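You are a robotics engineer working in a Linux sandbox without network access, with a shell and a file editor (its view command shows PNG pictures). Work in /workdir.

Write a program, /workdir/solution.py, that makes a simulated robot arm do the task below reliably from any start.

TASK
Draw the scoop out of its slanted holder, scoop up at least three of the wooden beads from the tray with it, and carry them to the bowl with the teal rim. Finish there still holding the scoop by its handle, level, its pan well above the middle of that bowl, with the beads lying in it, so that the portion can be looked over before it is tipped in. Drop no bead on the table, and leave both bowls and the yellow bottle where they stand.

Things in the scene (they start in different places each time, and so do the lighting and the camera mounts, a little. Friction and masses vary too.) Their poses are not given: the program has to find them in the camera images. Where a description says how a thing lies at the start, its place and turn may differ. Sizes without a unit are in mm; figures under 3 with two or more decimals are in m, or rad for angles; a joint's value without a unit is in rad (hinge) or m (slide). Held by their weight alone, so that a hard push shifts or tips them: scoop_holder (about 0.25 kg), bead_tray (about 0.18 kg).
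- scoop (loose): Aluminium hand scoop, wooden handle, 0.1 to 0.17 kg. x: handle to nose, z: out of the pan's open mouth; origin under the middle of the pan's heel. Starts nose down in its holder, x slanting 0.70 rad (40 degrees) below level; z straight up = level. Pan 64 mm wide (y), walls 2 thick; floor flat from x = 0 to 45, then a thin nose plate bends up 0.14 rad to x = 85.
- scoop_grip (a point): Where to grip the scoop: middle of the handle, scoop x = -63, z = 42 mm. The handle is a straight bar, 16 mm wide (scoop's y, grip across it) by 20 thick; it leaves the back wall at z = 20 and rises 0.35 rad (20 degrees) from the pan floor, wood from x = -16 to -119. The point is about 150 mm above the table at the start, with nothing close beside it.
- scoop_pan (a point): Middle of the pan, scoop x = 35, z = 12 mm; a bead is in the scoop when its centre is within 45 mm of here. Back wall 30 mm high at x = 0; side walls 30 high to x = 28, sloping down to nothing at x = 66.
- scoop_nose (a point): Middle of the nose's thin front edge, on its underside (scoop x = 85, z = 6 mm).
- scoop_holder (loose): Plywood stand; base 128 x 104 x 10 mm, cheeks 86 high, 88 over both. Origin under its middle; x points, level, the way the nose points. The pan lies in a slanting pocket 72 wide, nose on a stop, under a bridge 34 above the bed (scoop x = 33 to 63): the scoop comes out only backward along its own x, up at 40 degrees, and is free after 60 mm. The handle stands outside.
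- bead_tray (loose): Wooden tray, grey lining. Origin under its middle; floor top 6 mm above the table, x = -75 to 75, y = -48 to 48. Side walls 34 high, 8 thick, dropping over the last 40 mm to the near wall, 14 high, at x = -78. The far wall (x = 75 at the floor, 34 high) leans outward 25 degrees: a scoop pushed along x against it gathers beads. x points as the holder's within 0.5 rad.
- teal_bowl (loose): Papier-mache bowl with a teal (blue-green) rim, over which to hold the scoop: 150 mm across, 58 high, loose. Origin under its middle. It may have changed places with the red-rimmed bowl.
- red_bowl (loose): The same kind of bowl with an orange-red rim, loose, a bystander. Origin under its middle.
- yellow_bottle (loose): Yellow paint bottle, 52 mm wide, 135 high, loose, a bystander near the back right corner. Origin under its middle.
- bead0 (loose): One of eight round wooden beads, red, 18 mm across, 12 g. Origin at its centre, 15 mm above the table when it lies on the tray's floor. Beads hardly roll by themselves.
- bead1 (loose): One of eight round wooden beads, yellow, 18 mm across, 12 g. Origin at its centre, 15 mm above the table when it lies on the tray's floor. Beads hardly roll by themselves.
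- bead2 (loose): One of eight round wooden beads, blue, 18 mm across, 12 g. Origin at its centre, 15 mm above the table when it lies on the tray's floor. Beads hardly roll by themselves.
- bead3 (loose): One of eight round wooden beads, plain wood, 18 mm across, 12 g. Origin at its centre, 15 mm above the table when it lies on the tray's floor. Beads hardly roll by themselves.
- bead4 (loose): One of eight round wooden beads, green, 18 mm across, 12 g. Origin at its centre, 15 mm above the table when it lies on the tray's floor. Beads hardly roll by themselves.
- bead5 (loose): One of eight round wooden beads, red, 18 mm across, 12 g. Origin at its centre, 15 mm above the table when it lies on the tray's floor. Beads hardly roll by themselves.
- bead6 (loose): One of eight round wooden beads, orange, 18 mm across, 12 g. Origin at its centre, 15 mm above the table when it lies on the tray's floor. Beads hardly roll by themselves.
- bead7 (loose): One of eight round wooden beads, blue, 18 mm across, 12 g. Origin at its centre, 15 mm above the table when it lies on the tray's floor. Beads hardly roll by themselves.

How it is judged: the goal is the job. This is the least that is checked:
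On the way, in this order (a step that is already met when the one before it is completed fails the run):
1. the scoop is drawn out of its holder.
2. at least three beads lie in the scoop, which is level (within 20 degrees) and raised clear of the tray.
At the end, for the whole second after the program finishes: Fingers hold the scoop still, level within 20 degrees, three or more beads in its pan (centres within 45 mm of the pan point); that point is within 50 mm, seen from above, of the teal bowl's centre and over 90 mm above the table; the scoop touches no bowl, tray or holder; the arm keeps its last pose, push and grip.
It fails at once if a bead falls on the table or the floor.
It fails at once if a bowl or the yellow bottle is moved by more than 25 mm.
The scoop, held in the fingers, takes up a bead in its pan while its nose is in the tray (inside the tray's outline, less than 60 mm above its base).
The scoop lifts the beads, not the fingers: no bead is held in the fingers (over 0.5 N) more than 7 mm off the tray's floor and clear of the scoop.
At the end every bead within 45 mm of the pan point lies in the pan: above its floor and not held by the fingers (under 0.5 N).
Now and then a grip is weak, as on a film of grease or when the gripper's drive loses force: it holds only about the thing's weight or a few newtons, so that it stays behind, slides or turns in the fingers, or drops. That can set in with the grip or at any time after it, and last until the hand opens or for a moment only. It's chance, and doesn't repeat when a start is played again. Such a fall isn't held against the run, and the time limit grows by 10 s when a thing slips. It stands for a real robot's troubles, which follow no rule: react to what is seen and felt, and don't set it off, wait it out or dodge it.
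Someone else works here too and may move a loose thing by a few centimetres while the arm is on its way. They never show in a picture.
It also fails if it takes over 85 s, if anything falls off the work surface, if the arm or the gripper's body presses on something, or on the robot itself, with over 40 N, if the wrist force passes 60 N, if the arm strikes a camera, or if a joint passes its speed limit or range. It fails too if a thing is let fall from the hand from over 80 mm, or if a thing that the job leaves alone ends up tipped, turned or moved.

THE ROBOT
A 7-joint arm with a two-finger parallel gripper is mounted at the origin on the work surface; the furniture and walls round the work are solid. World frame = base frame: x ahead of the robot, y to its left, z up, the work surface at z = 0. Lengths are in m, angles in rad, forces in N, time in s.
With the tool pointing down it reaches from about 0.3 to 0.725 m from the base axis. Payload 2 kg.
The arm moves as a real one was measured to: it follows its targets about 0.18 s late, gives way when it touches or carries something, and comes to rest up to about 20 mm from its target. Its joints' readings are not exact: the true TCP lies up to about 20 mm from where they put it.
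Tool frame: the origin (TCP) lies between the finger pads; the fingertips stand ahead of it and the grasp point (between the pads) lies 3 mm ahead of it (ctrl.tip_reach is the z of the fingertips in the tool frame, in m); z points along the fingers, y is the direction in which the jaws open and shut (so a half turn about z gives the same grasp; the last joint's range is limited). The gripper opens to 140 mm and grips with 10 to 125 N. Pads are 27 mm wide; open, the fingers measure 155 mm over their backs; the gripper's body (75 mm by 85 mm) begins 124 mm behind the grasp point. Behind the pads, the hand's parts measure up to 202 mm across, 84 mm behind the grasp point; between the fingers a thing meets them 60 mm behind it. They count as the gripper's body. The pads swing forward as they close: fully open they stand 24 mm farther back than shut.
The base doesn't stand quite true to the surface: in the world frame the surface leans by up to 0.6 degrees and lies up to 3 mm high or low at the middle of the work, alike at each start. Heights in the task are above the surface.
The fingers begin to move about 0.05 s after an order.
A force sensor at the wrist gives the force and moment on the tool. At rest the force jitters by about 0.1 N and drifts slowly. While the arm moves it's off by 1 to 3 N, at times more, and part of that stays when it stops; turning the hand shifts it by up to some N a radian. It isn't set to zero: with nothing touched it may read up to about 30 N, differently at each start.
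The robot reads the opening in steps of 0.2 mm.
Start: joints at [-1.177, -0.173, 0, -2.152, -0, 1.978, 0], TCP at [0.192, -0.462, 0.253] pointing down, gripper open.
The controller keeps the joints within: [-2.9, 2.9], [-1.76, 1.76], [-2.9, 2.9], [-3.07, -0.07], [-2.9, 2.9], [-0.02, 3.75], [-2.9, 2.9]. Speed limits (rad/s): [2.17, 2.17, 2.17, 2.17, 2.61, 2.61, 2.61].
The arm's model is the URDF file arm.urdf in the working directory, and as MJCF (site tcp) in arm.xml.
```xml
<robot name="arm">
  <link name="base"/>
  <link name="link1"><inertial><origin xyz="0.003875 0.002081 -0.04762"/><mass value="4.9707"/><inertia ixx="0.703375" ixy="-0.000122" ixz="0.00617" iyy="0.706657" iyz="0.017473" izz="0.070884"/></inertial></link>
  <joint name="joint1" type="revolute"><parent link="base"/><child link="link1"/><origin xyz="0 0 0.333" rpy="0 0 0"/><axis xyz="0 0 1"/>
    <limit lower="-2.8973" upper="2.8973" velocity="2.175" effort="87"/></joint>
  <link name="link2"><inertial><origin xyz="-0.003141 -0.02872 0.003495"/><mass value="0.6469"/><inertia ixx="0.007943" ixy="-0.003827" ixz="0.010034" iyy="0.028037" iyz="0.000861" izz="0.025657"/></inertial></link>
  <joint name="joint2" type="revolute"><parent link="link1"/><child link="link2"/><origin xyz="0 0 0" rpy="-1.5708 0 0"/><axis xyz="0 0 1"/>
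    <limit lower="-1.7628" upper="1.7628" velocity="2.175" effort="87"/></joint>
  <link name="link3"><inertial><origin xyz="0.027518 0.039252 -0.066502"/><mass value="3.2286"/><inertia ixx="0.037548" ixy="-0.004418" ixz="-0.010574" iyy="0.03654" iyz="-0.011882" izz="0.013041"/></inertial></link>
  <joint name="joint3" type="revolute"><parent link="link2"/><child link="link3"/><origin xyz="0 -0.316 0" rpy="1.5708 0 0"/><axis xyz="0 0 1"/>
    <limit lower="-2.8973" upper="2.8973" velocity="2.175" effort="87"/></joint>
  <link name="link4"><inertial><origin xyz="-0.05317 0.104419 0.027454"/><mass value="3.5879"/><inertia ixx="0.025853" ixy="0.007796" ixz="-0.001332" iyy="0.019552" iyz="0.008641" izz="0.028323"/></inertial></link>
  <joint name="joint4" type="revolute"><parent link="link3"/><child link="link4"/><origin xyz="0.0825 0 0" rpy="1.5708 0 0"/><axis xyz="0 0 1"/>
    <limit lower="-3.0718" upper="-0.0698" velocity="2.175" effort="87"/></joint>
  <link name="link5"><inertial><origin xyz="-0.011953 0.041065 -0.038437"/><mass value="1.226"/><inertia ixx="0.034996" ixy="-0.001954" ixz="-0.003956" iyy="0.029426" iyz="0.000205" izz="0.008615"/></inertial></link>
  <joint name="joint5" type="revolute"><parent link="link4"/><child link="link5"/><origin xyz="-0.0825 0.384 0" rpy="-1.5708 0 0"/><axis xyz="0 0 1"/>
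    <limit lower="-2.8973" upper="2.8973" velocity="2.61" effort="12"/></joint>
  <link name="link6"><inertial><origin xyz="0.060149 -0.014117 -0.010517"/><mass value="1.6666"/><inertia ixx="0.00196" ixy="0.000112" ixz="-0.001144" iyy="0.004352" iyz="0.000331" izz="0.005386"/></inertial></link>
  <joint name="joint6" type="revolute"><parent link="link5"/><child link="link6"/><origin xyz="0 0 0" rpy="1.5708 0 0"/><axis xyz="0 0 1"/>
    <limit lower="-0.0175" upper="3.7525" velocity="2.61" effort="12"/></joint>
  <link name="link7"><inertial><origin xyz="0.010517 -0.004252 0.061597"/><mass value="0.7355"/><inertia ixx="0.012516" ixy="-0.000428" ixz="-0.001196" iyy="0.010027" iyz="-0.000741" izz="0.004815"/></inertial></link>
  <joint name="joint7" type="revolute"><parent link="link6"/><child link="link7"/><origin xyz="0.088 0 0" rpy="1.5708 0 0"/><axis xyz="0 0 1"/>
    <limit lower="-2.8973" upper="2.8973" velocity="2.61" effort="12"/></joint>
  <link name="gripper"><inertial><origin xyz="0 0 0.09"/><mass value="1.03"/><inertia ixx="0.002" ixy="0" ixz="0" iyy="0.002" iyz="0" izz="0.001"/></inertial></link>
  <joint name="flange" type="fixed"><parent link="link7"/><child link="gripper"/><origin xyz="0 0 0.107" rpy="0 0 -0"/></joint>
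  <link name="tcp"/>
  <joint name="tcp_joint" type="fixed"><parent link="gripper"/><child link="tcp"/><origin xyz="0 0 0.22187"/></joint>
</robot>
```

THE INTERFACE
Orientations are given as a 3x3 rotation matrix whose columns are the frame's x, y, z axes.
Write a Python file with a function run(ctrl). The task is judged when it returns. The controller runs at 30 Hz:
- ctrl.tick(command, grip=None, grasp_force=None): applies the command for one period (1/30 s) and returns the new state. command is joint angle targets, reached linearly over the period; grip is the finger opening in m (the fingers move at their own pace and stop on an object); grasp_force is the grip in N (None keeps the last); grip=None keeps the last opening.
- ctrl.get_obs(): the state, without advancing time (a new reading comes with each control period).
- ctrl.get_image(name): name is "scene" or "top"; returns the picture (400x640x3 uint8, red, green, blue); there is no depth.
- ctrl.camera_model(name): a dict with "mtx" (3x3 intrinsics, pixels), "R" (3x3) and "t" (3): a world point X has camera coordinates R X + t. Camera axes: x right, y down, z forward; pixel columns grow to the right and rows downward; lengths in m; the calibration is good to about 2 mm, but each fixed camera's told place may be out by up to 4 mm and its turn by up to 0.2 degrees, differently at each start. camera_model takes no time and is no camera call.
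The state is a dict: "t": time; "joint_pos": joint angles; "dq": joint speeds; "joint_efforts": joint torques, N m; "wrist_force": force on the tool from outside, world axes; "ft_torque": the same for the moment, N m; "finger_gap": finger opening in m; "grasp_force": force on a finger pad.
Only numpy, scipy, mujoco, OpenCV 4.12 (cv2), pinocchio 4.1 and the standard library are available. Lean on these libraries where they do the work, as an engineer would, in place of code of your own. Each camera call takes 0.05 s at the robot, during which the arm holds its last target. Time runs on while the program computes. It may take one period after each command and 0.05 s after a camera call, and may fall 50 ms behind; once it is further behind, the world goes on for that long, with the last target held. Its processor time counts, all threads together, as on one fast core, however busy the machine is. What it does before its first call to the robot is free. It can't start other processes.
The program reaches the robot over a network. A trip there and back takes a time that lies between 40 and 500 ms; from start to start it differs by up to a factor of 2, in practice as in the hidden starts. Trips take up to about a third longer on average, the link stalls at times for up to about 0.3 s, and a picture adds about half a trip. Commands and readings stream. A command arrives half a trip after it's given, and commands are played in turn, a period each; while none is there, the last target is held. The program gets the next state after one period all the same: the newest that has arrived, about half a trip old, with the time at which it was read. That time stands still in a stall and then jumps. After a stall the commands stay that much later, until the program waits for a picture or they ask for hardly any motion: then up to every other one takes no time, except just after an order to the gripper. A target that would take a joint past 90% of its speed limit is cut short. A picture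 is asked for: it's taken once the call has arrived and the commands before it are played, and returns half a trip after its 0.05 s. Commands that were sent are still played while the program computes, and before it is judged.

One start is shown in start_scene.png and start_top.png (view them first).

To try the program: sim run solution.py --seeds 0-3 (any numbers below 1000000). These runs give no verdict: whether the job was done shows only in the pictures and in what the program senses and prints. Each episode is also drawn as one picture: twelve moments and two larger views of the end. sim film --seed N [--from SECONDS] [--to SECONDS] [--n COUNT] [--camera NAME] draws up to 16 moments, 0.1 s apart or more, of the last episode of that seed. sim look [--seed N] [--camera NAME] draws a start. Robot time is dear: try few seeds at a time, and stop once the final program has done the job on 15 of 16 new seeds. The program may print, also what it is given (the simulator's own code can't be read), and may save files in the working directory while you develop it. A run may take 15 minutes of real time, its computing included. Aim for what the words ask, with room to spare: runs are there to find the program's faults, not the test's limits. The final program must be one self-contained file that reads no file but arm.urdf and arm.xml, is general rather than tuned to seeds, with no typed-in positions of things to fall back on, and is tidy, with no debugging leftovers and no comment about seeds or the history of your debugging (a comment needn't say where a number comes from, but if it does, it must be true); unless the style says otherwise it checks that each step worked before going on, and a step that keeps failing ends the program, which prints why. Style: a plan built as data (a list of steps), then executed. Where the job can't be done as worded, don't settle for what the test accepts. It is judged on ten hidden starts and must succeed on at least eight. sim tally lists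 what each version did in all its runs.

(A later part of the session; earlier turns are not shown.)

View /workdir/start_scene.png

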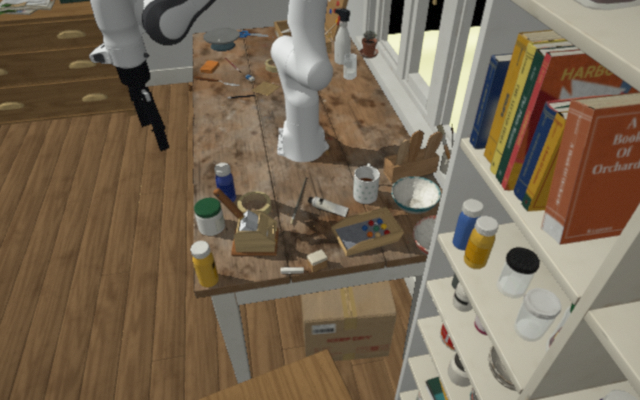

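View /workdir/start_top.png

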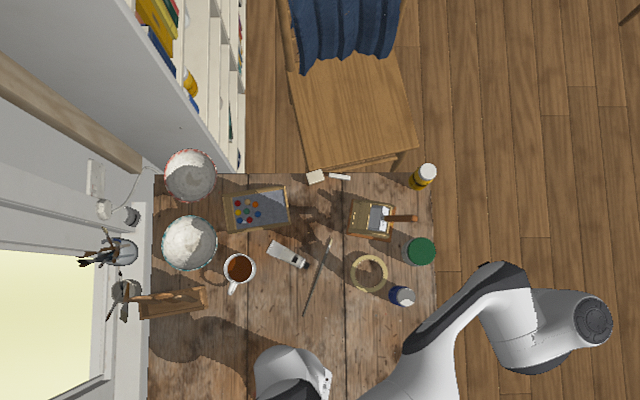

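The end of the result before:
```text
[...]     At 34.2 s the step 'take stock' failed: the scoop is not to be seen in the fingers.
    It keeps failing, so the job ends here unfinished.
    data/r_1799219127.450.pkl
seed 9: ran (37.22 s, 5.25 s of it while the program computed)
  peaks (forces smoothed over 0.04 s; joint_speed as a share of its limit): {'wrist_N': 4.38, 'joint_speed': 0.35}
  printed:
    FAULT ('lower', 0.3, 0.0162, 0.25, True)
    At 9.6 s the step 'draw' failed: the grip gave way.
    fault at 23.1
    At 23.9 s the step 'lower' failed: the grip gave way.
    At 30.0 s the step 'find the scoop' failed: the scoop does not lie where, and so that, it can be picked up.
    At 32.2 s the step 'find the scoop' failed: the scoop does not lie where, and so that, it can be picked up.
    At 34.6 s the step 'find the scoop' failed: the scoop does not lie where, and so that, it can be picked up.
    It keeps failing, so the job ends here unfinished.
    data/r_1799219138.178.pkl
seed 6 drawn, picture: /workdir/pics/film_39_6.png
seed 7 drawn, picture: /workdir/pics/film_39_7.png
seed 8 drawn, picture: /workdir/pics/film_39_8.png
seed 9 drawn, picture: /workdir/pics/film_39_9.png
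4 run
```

```bash
cd /workdir; export OPENBLAS_NUM_THREADS=1; for s in 6 8 9; do python dev/show.py $s; cp /tmp/a.png /tmp/a$s.png; cp /tmp/b.png /tmp/b$s.png; done
```

View /tmp/b6.png

View /tmp/b8.png

View /workdir/pics/film_39_9.png

```text
survey 0.0 | sight the hand 0.9 | approach 4.7 | straddle 6.8 | grip 8.7 | let go 10.4 | approach 11.9 | straddle 12.8 | grip 14.6 | draw 15.9 | sight the tray 18.9 | take stock 20.8 | lay down 21.8 | let go 33.1 | approach 34.7 | straddle 37.6 | grip 41.5 | carry on 42.7 | sight the tray 43.9 | lower 46.5 | touch down 49.6 | stroke 54.0 | lift 57.9 | carry 60.7 | present 63.5
  0.5 survey           holder:0.96 scoop:0.97 tray:0.87 hand [0. 0. 0.] scoop [ 6.   0.1  2.  -1.3  1.9 -9.3] play [-0.1  0.3  0.4  1.6 -6.9 -5.1]
  4.3 sight the hand   scoop:0.96 left:0.91 right:0.94 holder:0.96 hand [ 3.  11.1  1. ] scoop [-0.  -0.4  0.1  3.  -0.8 -5.7] play [ -0.3   0.6   0.4   3.3 -10.3  -9.1]
  6.8 approach         scoop:0.96 left:1.00 right:1.00 holder:0.95 hand [-1.1 -0.1 -1.1] scoop [-0.7  0.3  0.1  1.3  0.8  1.8] play [ -0.3   0.7   0.3   4.6 -11.7 -10.7]
  8.7 straddle         scoop:0.96 left:1.00 right:1.00 holder:0.98 hand [-0.1  0.  -0.1] scoop [-0.1  0.1  0.  -0.1  0.1 -2.3] play [ -0.3   0.8   0.4   5.8 -11.8 -12.2]
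 12.8 approach         scoop:0.96 left:0.98 right:1.00 holder:0.94 hand [-0.4 -0.1 -0.5] scoop [-1.3 -0.2  2.9 10.6  2.6 -8.8] play [ -2.4   2.2   1.2  11.3 -22.9 -18.7]
 14.6 straddle         scoop:0.94 left:0.00 right:1.00 holder:0.97 hand [-0.1  0.2 -0. ] scoop [-0.  -0.1 -0.2 -1.8  0.6 -7.4] play [ -2.4   2.5   1.3  15.3 -21.4 -22.1]
 18.1 draw             scoop:0.94 left:0.00 right:0.99 hand [-0.1  0.2 -0.1] scoop [ 0.9 -0.5 -0.7 -5.4 -1.9 -7.8] play [-0.2 -0.  -0.2  2.8  6.2 -3.4]
 21.4 take stock       scoop:0.90 hand [-0.6 -0.1  0. ] scoop [ 11.7 -24.4  22.7  -5.3  -4.   27.9] play [-30.8   0.3 -15.9 -25.2   7.5   8.6]
 28.1 lay down         scoop:0.89 hand [-0.5 -0.1 -0.1] scoop [ 12.4 -23.5   5.6  -2.   -4.8   9.6] play [-15.    0.1 -22.2  -9.7   4.   -0. ]
 28.1 lay down         tray:0.76 hand [0.1 0.1 0. ] scoop [ 0.2 -0.1  0.1  0.1 -0.  -0. ] play [-15.1   0.1 -22.3  -9.6   3.9   0.1]
 35.7 approach         scoop:0.98 left:0.00 right:0.88 hand [-1.2  1.  -0.2] scoop [ 11.4 -13.9   2.9  -7.7  -1.   -9.8] play [-17.5  -1.5   4.    3.    7.3  -9.8]
 37.3 approach         scoop:0.97 left:0.00 right:0.88 hand [0.1 0.2 0.1] scoop [ 0.4  0.1  0.6  4.1  0.3 -1. ] play [-17.8  -1.6   4.1   1.2   3.5 -10.8]
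 39.6 straddle         scoop:0.95 left:0.00 right:0.88 hand [-0.1 -0.  -0.2] scoop [-0.1 -0.3 -0.4 -3.5 -1.7  2.9] play [-17.9  -1.8   4.2   1.5   7.4  -8. ]
 46.1 sight the tray   scoop:0.93 left:1.00 right:0.89 hand [-0.3 -0.3 -0.5] scoop [-0.5  0.  -0.3 -0.6  3.3  0.3] play [ 0.3 -0.   0.   3.1 -0.8 -0.1]
 46.1 sight the tray   tray:0.85 hand [0.1 0.  0.1] scoop [ 0.1  0.   0.1  0.2 -0.2  0. ] play [ 0.3 -0.   0.   3.  -0.9 -0.1]
 49.6 lower            scoop:0.83 left:0.00 right:1.00 hand [-0.1 -0.1 -0.1] scoop [ 0.  -0.1  0.3  2.2  1.9 -1.8] play [ 0.   0.  -0.   3.7 -3.1 -0.9]
 49.6 lower            tray:0.67 hand [ 0. -0.  0.] scoop [ 0.  -0.   0.   0.1 -0.1  0. ] play [ 0.   0.  -0.   3.7 -3.2 -0.9]
 54.0 touch down       scoop:0.83 left:0.00 right:1.00 hand [-0.2 -0.1  0. ] scoop [-0.1 -0.2  0.2  0.1  0.  -0.2] play [-0.2  0.1  0.1  3.6 -3.  -0.8]
 54.0 touch down       tray:0.66 hand [ 0. -0.  0.] scoop [ 0.  -0.   0.   0.  -0.1  0. ] play [-0.2  0.1  0.1  3.6 -2.9 -0.8]
 60.3 lift             scoop:0.92 left:1.00 right:0.87 hand [0.5 0.2 2. ] scoop [ 0.9  0.4  2.6 -0.  -0.8 -2.4] play [ 0.2 -0.   0.5  4.5  5.5 -1.4]
 64.0 present          scoop:0.74 left:0.00 right:0.88 hand [-0.1  0.1  0.2] scoop [-0.2  0.3  1.2  4.1 -0.6  0.7] play [ 0.2 -0.   0.8  4.5  1.7 -0.8]
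survey 0.0 | sight the hand 1.0 | approach 4.7 | straddle 6.8 | grip 8.8 | draw 10.1 | sight the tray 13.3 | lower 16.1 | touch down 18.4 | stroke 22.0 | lift 26.7 | take stock 29.6 | take stock 30.8 | take stock 32.5
  0.5 survey           holder:0.96 scoop:0.96 tray:0.84 hand [0. 0. 0.] scoop [ -1.1  -2.9   0.6   0.9  -1.2 -11.8] play [ 0.2  0.3  0.7  1.4 -6.8 -4. ]
  4.2 sight the hand   scoop:0.97 left:1.00 right:0.94 holder:0.95 hand [ 1.7 12.1  0.2] scoop [ 0.3 -0.4  0.2  2.5  0.2 -4. ] play [ 0.1  0.4  0.8  2.5 -9.8 -6.3]
  6.8 approach         scoop:0.90 left:1.00 right:1.00 holder:0.96 hand [-0.7 -0.  -0.6] scoop [ 0.   0.  -0.1  0.1  1.1 -0. ] play [  0.2   0.4   0.8   4.  -10.2  -7. ]
  8.8 straddle         scoop:0.92 left:0.00 right:0.97 holder:0.96 hand [-0.4 -0.3 -0.3] scoop [-0.1  0.3 -0.  -0.8  0.6 -2.3] play [ 0.2  0.5  0.8  5.5 -9.8 -7.9]
 12.5 draw             scoop:0.88 left:0.00 right:0.94 hand [-0.3  0.1 -0.2] scoop [-0.2 -0.5  2.2 -2.7 -2.2  1.8] play [-1.9  0.1  1.9 -2.3  3.7  0.2]
 15.6 sight the tray   scoop:0.91 left:0.96 right:0.85 hand [ 0.1 -0.1  0.3] scoop [ 0.9  0.1  1.3  2.9  0.1 -4.7] play [-1.6 -0.   2.4 -2.5  2.4 -2.9]
 15.6 sight the tray   tray:0.83 hand [ 0.1 -0.   0.1] scoop [ 0.1 -0.   0.1 -0.  -0.2  0. ] play [-1.6 -0.   2.5 -2.5  2.3 -2.8]
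 18.4 lower            scoop:0.80 left:0.00 right:0.97 hand [-0.8 -0.1 -0.5] scoop [-1.  -1.1 -0.7 -1.6  2.4 -0.8] play [-2.4 -0.   2.2 -1.9  4.6 -2.8]
 18.4 lower            tray:0.57 hand [ 0. -0. -0.] scoop [ 0. -0. -0. -0. -0.  0.] play [-2.4 -0.   2.2 -1.9  4.6 -2.8]
 22.0 touch down       scoop:0.97 left:0.00 right:0.93 hand [-0.1  0.  -0.1] scoop [-0.2 -0.2  0.2  1.9  3.1 -1.4] play [-2.7 -0.   2.1  0.8  3.6 -2.4]
 22.0 touch down       tray:0.58 hand [ 0. -0.  0.] scoop [ 0. -0.  0. -0. -0.  0.] play [-2.7 -0.   2.1  0.8  3.6 -2.4]
 29.2 lift             scoop:0.18 left:0.89 right:0.88 hand [-0.   0.3  0.7] scoop [-0.1  0.4  0.6  0.   0.4 -0.1] play [-2.5  0.1  2.   0.9  7.9 -1.8]
 30.3 take stock       scoop:0.29 hand [ 0.3 -0.3 -0.3] scoop [  -0.3  -13.3  -31.9 -117.2    7.9    0.2] play [ -0.4  -0.3 -16.6  -1.9 117.1   0.4]
 32.2 take stock       scoop:0.35 hand [ 0.2 -0.3 -0.5] scoop [  2.7 -15.7 -26.1  -9.6  -0.6 -22.5] play [-20.7  -0.2 -19.5  -6.6   9.5 -20. ]
 33.8 take stock       scoop:0.35 hand [ 0.2 -0.3 -0.5] scoop [  2.1 -15.6 -25.7 -12.8  -0.2 -19.9] play [-20.5  -0.2 -18.7  -5.9  12.6 -17.8]
survey 0.0 | sight the hand 0.8 | approach 4.1 | straddle 6.1 | grip 8.0 | draw 9.3 | take stock 9.6 | reseat 10.5 | let go 11.5 | approach 13.0 | straddle 13.8 | grip 15.7 | draw 16.9 | sight the tray 19.9 | lower 22.8 | take stock 23.9 | let go 24.8 | find the scoop 25.4 | find the scoop 30.0 | find the scoop 32.2
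  0.5 survey           holder:0.96 scoop:0.95 tray:0.87 hand [0. 0. 0.] scoop [  15.9   -0.9    1.8    1.5    2.2 -190.7] play [ 0.1  0.2  0.6  1.2 -6.2 -4.5]
  3.8 sight the hand   scoop:0.94 left:1.00 right:0.96 holder:0.95 hand [ 3.8 13.5  1. ] scoop [-0.  -0.5 -0.2  2.4 -1.6 -7. ] play [ 0.2  0.4  0.5  2.1 -8.7 -8.3]
  6.1 approach         scoop:0.94 left:1.00 right:1.00 holder:0.94 hand [-0.8  0.4 -1.4] scoop [-0.2  0.1  0.1  0.6  0.2  1.3] play [ 0.1  0.5  0.6  3.1 -9.4 -9.9]
  8.0 straddle         scoop:0.90 left:0.00 right:0.98 holder:0.92 hand [-0.4 -0.  -0.2] scoop [-0.1  0.1  0.   0.1 -0.  -3.1] play [  0.1   0.6   0.6   4.2  -9.5 -11.5]
 10.2 take stock       scoop:0.88 hand [-0.1 -0.  -0.1] scoop [ -0.6   8.8 -12.1   4.4  -1.8 -12.4] play [14.2 -0.1 -4.2  4.8 -3.4 -9.8]
 13.8 approach         scoop:0.94 left:1.00 right:1.00 holder:0.94 hand [-0.3  0.  -0.3] scoop [ -1.    1.1   3.5  13.7  -2.4 -13.2] play [ -1.7   2.5   1.5   5.6 -13.1 -15. ]
 15.7 straddle         scoop:0.91 left:1.00 right:0.98 holder:0.94 hand [-0.2  0.2 -0. ] scoop [ 0.3  0.   0.1 -0.4 -0.7 -6.4] play [ -1.8   2.8   1.8   9.7 -12.7 -21. ]
 19.1 draw             scoop:0.87 left:0.00 right:1.00 hand [-0.4  0.3 -0.5] scoop [ 0.  -0.7 -1.  -7.7  2.7 -7.8] play [-0.2 -0.  -0.1  6.3  8.3 -1.3]
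 22.4 sight the tray   scoop:0.90 left:0.93 right:0.90 hand [-0.9 -0.7 -0.1] scoop [-0.7 -0.6  0.7  3.   0.9 -1.5] play [-0.2 -0.   0.3  6.9  6.4 -2.5]
 22.4 sight the tray   tray:0.87 hand [ 0.1  0.  -0. ] scoop [ 0.1  0.   0.   0.1 -0.2  0.1] play [-0.3 -0.   0.3  6.9  6.4 -2.4]
 29.6 find the scoop   tray:0.87 hand [ 0.1 -0.  -0. ] scoop [ 0.   0.  -0.   0.1  1.2 -0. ] play [0. 0. 0. 0. 0. 0.]
 29.6 find the scoop   scoop:0.41 hand [-0.2  0.5 -0.2] scoop [  4.6  -9.8  18.  218.   45.5  43.2] play [ -14.7   -2.6  -12.2  -91.6 -202.3   44.5]
 29.6 find the scoop   scoop:0.43 hand [-0.1 -0.6  0.1] scoop [ -11.4   14.8   -9.8   -9.4 -192.4    8.2] play [  19.7   -1.8    2.1 -138.3  120.5   58. ]
 29.6 find the scoop   scoop:0.20 hand [-0.1  0.1 -0. ] scoop [  5.3  -9.3  13.6 -57.6 -55.4 -34.7] play [  0.1  -0.3   5.6 -39.8 -60.1 -49.2]
 29.6 find the scoop   scoop:0.20 hand [-0.5 -0.   0.1] scoop [  6.   -7.2  -0.7 -72.3  -0.1 -42.6] play [  5.7   5.4   2.9 -31.2  -0.  -77.7]
 31.8 find the scoop   tray:0.87 hand [ 0.1 -0.  -0. ] scoop [ 0.   0.  -0.   0.1  1.  -0. ] play [0. 0. 0. 0. 0. 0.]
 31.8 find the scoop   scoop:0.39 hand [-0.2  0.5 -0.2] scoop [  3.7 -10.9  15.6 200.   47.8  49. ] play [ -15.    -2.3  -12.5  -79.1 -189.    50.5]
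 31.8 find the scoop   scoop:0.41 hand [-0.1 -0.5  0.1] scoop [ -10.7   12.7  -10.4  -15.5 -200.    17. ] play [  18.1   -2.3    3.7 -137.7  130.    67.1]
 31.8 find the scoop   scoop:0.20 hand [-0.   0.2 -0.1] scoop [  6.2  -7.9  13.1 -49.8 -50.1   0.9] play [  0.8  -4.1   6.4 -43.5 -54.4 -13.1]
 31.8 find the scoop   scoop:0.18 hand [-0.4 -0.   0. ] scoop [  5.9  -9.7  -1.2 -83.7  -1.4 -38.5] play [  6.    3.9   2.1 -42.8  -1.3 -81.5]
 34.2 find the scoop   tray:0.87 hand [ 0.1 -0.  -0. ] scoop [ 0.   0.  -0.   0.1  0.8 -0. ] play [0. 0. 0. 0. 0. 0.]
 34.2 find the scoop   scoop:0.40 hand [-0.2  0.5 -0.2] scoop [  3.5 -11.1  14.8 188.7  53.2  49.2] play [ -15.    -2.3  -12.5  -68.  -183.1   50.7]
 34.2 find the scoop   scoop:0.40 hand [-0.1 -0.5  0.1] scoop [  -8.5   12.5   -7.5   -9.3 -172.7    4.3] play [  16.4   -2.2    3.8 -124.7  108.9   49. ]
 34.2 find the scoop   scoop:0.19 hand [ 0.1  0.3 -0.1] scoop [  5.5 -16.4  13.5 -60.5 -60.2 -36.3] play [  0.6  -6.9   5.  -41.6 -65.1 -51.6]
 34.2 find the scoop   scoop:0.20 hand [-0.4 -0.   0. ] scoop [  6.1  -8.3  -1.3 -75.6  -1.  -35.8] play [  6.1   4.1   2.2 -38.   -0.9 -74.5]
```

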